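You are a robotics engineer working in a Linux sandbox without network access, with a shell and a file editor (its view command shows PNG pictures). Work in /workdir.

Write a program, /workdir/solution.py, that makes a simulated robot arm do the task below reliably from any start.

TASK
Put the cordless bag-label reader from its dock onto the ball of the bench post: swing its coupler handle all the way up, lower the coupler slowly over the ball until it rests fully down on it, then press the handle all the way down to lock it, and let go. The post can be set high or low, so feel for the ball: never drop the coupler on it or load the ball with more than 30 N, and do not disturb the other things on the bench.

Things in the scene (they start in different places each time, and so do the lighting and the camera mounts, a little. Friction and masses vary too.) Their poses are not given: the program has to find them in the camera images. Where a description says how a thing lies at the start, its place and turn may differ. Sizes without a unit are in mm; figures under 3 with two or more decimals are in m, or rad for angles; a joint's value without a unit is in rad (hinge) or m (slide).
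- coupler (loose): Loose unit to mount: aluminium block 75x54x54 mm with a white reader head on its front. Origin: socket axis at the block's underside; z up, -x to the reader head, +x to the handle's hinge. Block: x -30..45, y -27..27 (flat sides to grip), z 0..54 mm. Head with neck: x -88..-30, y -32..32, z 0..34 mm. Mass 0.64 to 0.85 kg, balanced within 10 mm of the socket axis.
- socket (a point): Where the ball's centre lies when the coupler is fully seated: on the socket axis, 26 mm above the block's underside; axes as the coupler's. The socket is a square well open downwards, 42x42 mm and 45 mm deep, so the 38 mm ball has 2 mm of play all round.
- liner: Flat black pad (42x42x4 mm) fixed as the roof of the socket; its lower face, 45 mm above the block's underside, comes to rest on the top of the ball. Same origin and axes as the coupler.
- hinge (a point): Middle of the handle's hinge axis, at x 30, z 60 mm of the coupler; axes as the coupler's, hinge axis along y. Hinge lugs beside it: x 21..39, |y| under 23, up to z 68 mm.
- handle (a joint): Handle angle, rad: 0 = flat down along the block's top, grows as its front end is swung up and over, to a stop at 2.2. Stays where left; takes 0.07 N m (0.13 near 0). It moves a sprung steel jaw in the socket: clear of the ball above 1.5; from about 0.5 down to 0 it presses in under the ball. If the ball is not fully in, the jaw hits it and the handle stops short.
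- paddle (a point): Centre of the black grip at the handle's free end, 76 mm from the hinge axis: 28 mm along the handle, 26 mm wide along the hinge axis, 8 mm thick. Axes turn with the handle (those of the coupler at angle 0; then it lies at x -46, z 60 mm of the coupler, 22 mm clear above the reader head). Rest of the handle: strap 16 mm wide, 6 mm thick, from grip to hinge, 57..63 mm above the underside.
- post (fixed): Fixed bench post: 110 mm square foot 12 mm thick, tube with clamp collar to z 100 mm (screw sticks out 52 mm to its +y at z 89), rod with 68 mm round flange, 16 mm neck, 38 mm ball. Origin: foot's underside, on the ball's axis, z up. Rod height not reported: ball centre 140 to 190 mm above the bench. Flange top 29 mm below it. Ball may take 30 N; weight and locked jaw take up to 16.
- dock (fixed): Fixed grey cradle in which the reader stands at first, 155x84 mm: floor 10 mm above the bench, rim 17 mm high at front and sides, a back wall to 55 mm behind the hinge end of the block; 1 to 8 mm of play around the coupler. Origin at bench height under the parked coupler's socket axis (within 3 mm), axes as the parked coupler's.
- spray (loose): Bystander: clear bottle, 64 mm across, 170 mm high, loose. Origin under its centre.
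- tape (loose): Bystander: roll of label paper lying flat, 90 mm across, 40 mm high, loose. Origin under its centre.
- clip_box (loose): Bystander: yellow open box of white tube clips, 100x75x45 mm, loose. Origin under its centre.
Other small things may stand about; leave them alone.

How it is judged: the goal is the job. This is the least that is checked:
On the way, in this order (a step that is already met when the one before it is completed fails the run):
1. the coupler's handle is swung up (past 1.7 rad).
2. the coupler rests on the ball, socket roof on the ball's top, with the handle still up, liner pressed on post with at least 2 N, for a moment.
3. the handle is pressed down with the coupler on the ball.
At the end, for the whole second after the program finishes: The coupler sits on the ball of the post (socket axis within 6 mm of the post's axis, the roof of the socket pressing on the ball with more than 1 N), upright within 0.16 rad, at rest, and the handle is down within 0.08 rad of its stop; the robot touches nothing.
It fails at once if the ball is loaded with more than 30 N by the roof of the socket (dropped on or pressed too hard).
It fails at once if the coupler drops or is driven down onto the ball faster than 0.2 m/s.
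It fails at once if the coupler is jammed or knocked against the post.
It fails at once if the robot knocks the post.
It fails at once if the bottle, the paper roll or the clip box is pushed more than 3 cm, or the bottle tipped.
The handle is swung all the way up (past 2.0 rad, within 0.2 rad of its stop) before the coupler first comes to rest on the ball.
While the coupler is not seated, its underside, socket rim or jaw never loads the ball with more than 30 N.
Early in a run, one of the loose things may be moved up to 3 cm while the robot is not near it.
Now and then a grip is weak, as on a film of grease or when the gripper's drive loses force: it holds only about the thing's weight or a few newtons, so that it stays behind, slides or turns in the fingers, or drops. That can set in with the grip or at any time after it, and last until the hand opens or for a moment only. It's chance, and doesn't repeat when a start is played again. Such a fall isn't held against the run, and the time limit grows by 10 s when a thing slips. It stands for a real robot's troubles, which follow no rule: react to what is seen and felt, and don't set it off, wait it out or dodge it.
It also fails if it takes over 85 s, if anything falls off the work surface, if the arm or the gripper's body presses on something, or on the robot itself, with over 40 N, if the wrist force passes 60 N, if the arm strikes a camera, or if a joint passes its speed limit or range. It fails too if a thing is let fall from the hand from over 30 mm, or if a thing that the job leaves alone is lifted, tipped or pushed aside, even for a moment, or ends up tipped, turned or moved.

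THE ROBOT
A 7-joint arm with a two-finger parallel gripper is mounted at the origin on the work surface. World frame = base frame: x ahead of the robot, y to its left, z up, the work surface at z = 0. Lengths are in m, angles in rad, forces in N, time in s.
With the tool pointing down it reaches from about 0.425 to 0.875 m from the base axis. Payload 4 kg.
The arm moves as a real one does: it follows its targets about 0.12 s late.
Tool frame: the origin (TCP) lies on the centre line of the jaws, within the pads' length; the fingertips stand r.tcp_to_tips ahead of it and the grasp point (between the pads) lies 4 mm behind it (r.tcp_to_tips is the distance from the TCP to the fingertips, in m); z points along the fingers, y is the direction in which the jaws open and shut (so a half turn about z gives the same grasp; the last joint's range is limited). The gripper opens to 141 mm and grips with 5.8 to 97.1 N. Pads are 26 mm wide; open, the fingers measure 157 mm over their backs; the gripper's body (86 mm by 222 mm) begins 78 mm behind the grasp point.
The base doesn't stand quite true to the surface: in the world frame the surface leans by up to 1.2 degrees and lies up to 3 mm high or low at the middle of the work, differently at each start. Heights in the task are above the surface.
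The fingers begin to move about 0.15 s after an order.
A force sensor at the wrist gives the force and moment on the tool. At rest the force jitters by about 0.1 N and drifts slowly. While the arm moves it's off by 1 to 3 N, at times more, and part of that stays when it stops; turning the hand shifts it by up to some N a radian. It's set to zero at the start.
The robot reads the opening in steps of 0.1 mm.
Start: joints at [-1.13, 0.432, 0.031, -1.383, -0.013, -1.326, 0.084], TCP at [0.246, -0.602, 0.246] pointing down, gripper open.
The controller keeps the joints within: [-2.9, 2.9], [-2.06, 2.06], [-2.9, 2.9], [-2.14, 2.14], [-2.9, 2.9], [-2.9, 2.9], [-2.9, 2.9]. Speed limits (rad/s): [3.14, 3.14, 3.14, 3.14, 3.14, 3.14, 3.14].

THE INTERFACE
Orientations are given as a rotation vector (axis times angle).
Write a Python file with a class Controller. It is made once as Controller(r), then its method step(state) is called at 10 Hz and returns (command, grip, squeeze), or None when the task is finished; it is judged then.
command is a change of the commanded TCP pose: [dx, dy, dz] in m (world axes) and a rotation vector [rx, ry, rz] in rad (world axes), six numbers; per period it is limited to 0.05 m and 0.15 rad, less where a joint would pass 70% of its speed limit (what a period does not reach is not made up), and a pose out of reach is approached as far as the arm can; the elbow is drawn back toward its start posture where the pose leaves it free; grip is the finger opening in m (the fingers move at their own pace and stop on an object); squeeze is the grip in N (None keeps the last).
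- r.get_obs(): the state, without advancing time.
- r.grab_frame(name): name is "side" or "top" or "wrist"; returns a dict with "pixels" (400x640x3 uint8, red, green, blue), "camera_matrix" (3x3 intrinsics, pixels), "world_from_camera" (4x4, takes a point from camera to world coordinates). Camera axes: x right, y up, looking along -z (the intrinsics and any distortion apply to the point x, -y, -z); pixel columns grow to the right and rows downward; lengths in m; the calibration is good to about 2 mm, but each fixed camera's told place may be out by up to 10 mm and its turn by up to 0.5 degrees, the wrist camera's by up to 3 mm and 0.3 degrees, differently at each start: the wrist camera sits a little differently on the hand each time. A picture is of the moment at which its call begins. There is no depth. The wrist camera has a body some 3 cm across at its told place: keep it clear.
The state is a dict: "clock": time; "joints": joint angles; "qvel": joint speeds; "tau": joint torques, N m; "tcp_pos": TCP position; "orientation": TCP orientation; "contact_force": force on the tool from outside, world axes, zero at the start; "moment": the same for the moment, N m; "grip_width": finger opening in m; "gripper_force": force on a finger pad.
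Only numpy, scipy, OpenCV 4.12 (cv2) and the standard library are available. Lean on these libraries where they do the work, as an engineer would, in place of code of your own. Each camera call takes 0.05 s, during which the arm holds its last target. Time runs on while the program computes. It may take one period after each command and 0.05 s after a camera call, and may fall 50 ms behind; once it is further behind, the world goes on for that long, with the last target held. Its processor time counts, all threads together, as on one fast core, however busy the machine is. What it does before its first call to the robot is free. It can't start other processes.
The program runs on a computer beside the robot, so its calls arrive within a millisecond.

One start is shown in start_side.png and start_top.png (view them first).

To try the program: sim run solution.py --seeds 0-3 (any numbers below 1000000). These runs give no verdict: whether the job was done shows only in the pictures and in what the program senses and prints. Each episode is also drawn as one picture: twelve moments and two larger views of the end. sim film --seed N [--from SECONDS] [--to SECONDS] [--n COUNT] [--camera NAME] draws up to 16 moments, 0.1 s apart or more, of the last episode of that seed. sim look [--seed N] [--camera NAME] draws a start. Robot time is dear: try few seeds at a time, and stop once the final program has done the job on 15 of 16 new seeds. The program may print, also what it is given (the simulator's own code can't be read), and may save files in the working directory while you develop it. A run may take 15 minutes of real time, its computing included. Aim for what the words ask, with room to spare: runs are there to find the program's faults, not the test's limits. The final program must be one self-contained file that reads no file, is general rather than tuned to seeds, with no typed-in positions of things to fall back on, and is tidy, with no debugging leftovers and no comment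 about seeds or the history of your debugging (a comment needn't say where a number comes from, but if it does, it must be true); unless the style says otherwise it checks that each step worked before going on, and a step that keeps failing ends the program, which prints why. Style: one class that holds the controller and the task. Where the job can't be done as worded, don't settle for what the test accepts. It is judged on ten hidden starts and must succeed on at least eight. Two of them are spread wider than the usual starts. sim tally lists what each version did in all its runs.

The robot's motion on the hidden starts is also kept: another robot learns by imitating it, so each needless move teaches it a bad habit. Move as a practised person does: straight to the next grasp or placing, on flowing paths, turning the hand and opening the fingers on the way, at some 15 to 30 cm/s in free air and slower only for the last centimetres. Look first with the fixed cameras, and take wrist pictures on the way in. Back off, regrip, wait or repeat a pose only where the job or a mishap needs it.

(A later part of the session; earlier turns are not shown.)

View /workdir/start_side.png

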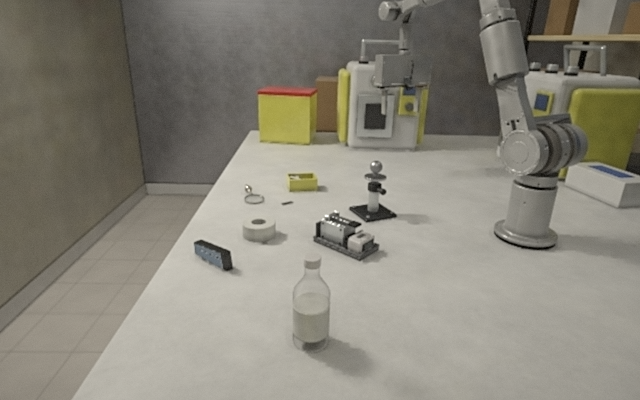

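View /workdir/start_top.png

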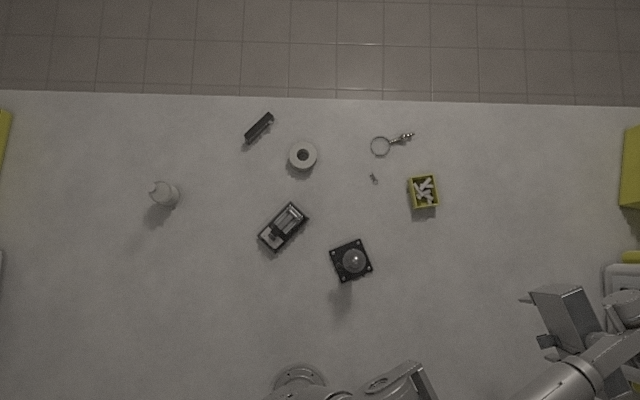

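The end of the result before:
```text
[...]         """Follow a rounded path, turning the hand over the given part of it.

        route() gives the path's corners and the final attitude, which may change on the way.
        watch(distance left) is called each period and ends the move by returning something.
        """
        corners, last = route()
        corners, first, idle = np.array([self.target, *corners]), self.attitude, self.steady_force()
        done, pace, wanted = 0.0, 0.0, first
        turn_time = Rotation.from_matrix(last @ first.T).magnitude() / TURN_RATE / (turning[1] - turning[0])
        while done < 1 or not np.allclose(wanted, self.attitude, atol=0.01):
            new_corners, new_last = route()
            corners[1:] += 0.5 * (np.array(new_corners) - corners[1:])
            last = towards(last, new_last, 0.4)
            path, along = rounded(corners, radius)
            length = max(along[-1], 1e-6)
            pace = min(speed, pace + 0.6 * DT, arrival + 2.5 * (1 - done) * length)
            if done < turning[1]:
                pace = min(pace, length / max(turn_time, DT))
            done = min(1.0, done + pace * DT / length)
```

```bash
cd /workdir; grep -n "note\|seed" solution.py; awk 'length>120' solution.py; for r in 500-503 504-507 508-511 512-515; do sim run solution.py --seeds $r; done > final.log 2>&1; grep -v "printed\|drawn" final.log; python3 - <<'E'
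import re,cv2,numpy as np
fs=re.findall(r'picture: (\S+)',open('/workdir/final.log').read())
ims=[]
for f in fs:
    im=cv2.imread(f);ims.append(np.hstack([cv2.resize(im[450:675,900:1200][20:200,60:260],(270,243)),im[735:978,190:420]]))
cv2.imwrite('/workdir/pics/z.png',np.vstack([np.hstack(ims[i:i+4]) for i in range(0,len(ims),4)]))
E
```

View /workdir/pics/z.png

```text
seed 500: ran (24.22 s, 0.12 s of it while the program computed)
  peaks (forces smoothed over 0.04 s; joint_speed as a share of its limit): {'wrist_N': 9.38, 'joint_speed': 0.21}
    The reader is locked on the ball.
seed 501: ran (22.99 s, 0.19 s of it while the program computed)
  peaks (forces smoothed over 0.04 s; joint_speed as a share of its limit): {'wrist_N': 8.93, 'joint_speed': 0.21}
    The reader is locked on the ball.
seed 502: ran (29.03 s, 0.08 s of it while the program computed)
  peaks (forces smoothed over 0.04 s; joint_speed as a share of its limit): {'wrist_N': 9.01, 'joint_speed': 0.22}
    Mishap: the grip is weak.
    The reader is locked on the ball.
seed 503: ran (28.45 s)
  peaks (forces smoothed over 0.04 s; joint_speed as a share of its limit): {'wrist_N': 9.99, 'joint_speed': 0.2}
    Mishap: the grip is weak.
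    The reader is locked on the ball.
4 run
seed 504: ran (22.77 s, 0.07 s of it while the program computed)
  peaks (forces smoothed over 0.04 s; joint_speed as a share of its limit): {'wrist_N': 9.48, 'joint_speed': 0.2}
    The reader is locked on the ball.
seed 505: ran (24.33 s, 0.08 s of it while the program computed)
  peaks (forces smoothed over 0.04 s; joint_speed as a share of its limit): {'wrist_N': 9.11, 'joint_speed': 0.22}
    The reader is locked on the ball.
seed 506: ran (22.1 s, 0.1 s of it while the program computed)
  peaks (forces smoothed over 0.04 s; joint_speed as a share of its limit): {'wrist_N': 10.38, 'joint_speed': 0.23}
    The reader is locked on the ball.
seed 507: ran (21.81 s, 0.11 s of it while the program computed)
  peaks (forces smoothed over 0.04 s; joint_speed as a share of its limit): {'wrist_N': 9.18, 'joint_speed': 0.21}
    The reader is locked on the ball.
4 run
seed 508: ran (24.27 s, 0.22 s of it while the program computed)
  peaks (forces smoothed over 0.04 s; joint_speed as a share of its limit): {'wrist_N': 9.94, 'joint_speed': 0.2}
    The reader is locked on the ball.
seed 509: ran (24.48 s, 0.08 s of it while the program computed)
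  peaks (forces smoothed over 0.04 s; joint_speed as a share of its limit): {'wrist_N': 10.67, 'joint_speed': 0.2}
    The reader is locked on the ball.
seed 510: ran (6.74 s, 1.89 s of it while the program computed)
  peaks (forces smoothed over 0.04 s; joint_speed as a share of its limit): {'wrist_N': 4.95, 'joint_speed': 0.18}
    Mishap: the coupler is not where it was expected.
    Stopped: the coupler is not seen standing upright.
seed 511: ran (22.81 s, 0.11 s of it while the program computed)
  peaks (forces smoothed over 0.04 s; joint_speed as a share of its limit): {'wrist_N': 10.4, 'joint_speed': 0.21}
    The reader is locked on the ball.
4 run
seed 512: ran (22.31 s, 0.11 s of it while the program computed)
  peaks (forces smoothed over 0.04 s; joint_speed as a share of its limit): {'wrist_N': 10.68, 'joint_speed': 0.24}
    The reader is locked on the ball.
seed 513: ran (23.01 s, 0.11 s of it while the program computed)
  peaks (forces smoothed over 0.04 s; joint_speed as a share of its limit): {'wrist_N': 10.28, 'joint_speed': 0.2}
    The reader is locked on the ball.
seed 514: ran (22.38 s, 0.13 s of it while the program computed)
  peaks (forces smoothed over 0.04 s; joint_speed as a share of its limit): {'wrist_N': 10.18, 'joint_speed': 0.2}
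    The reader is locked on the ball.
seed 515: ran (22.93 s, 0.13 s of it while the program computed)
  peaks (forces smoothed over 0.04 s; joint_speed as a share of its limit): {'wrist_N': 10.49, 'joint_speed': 0.21}
    The reader is locked on the ball.
4 run
```

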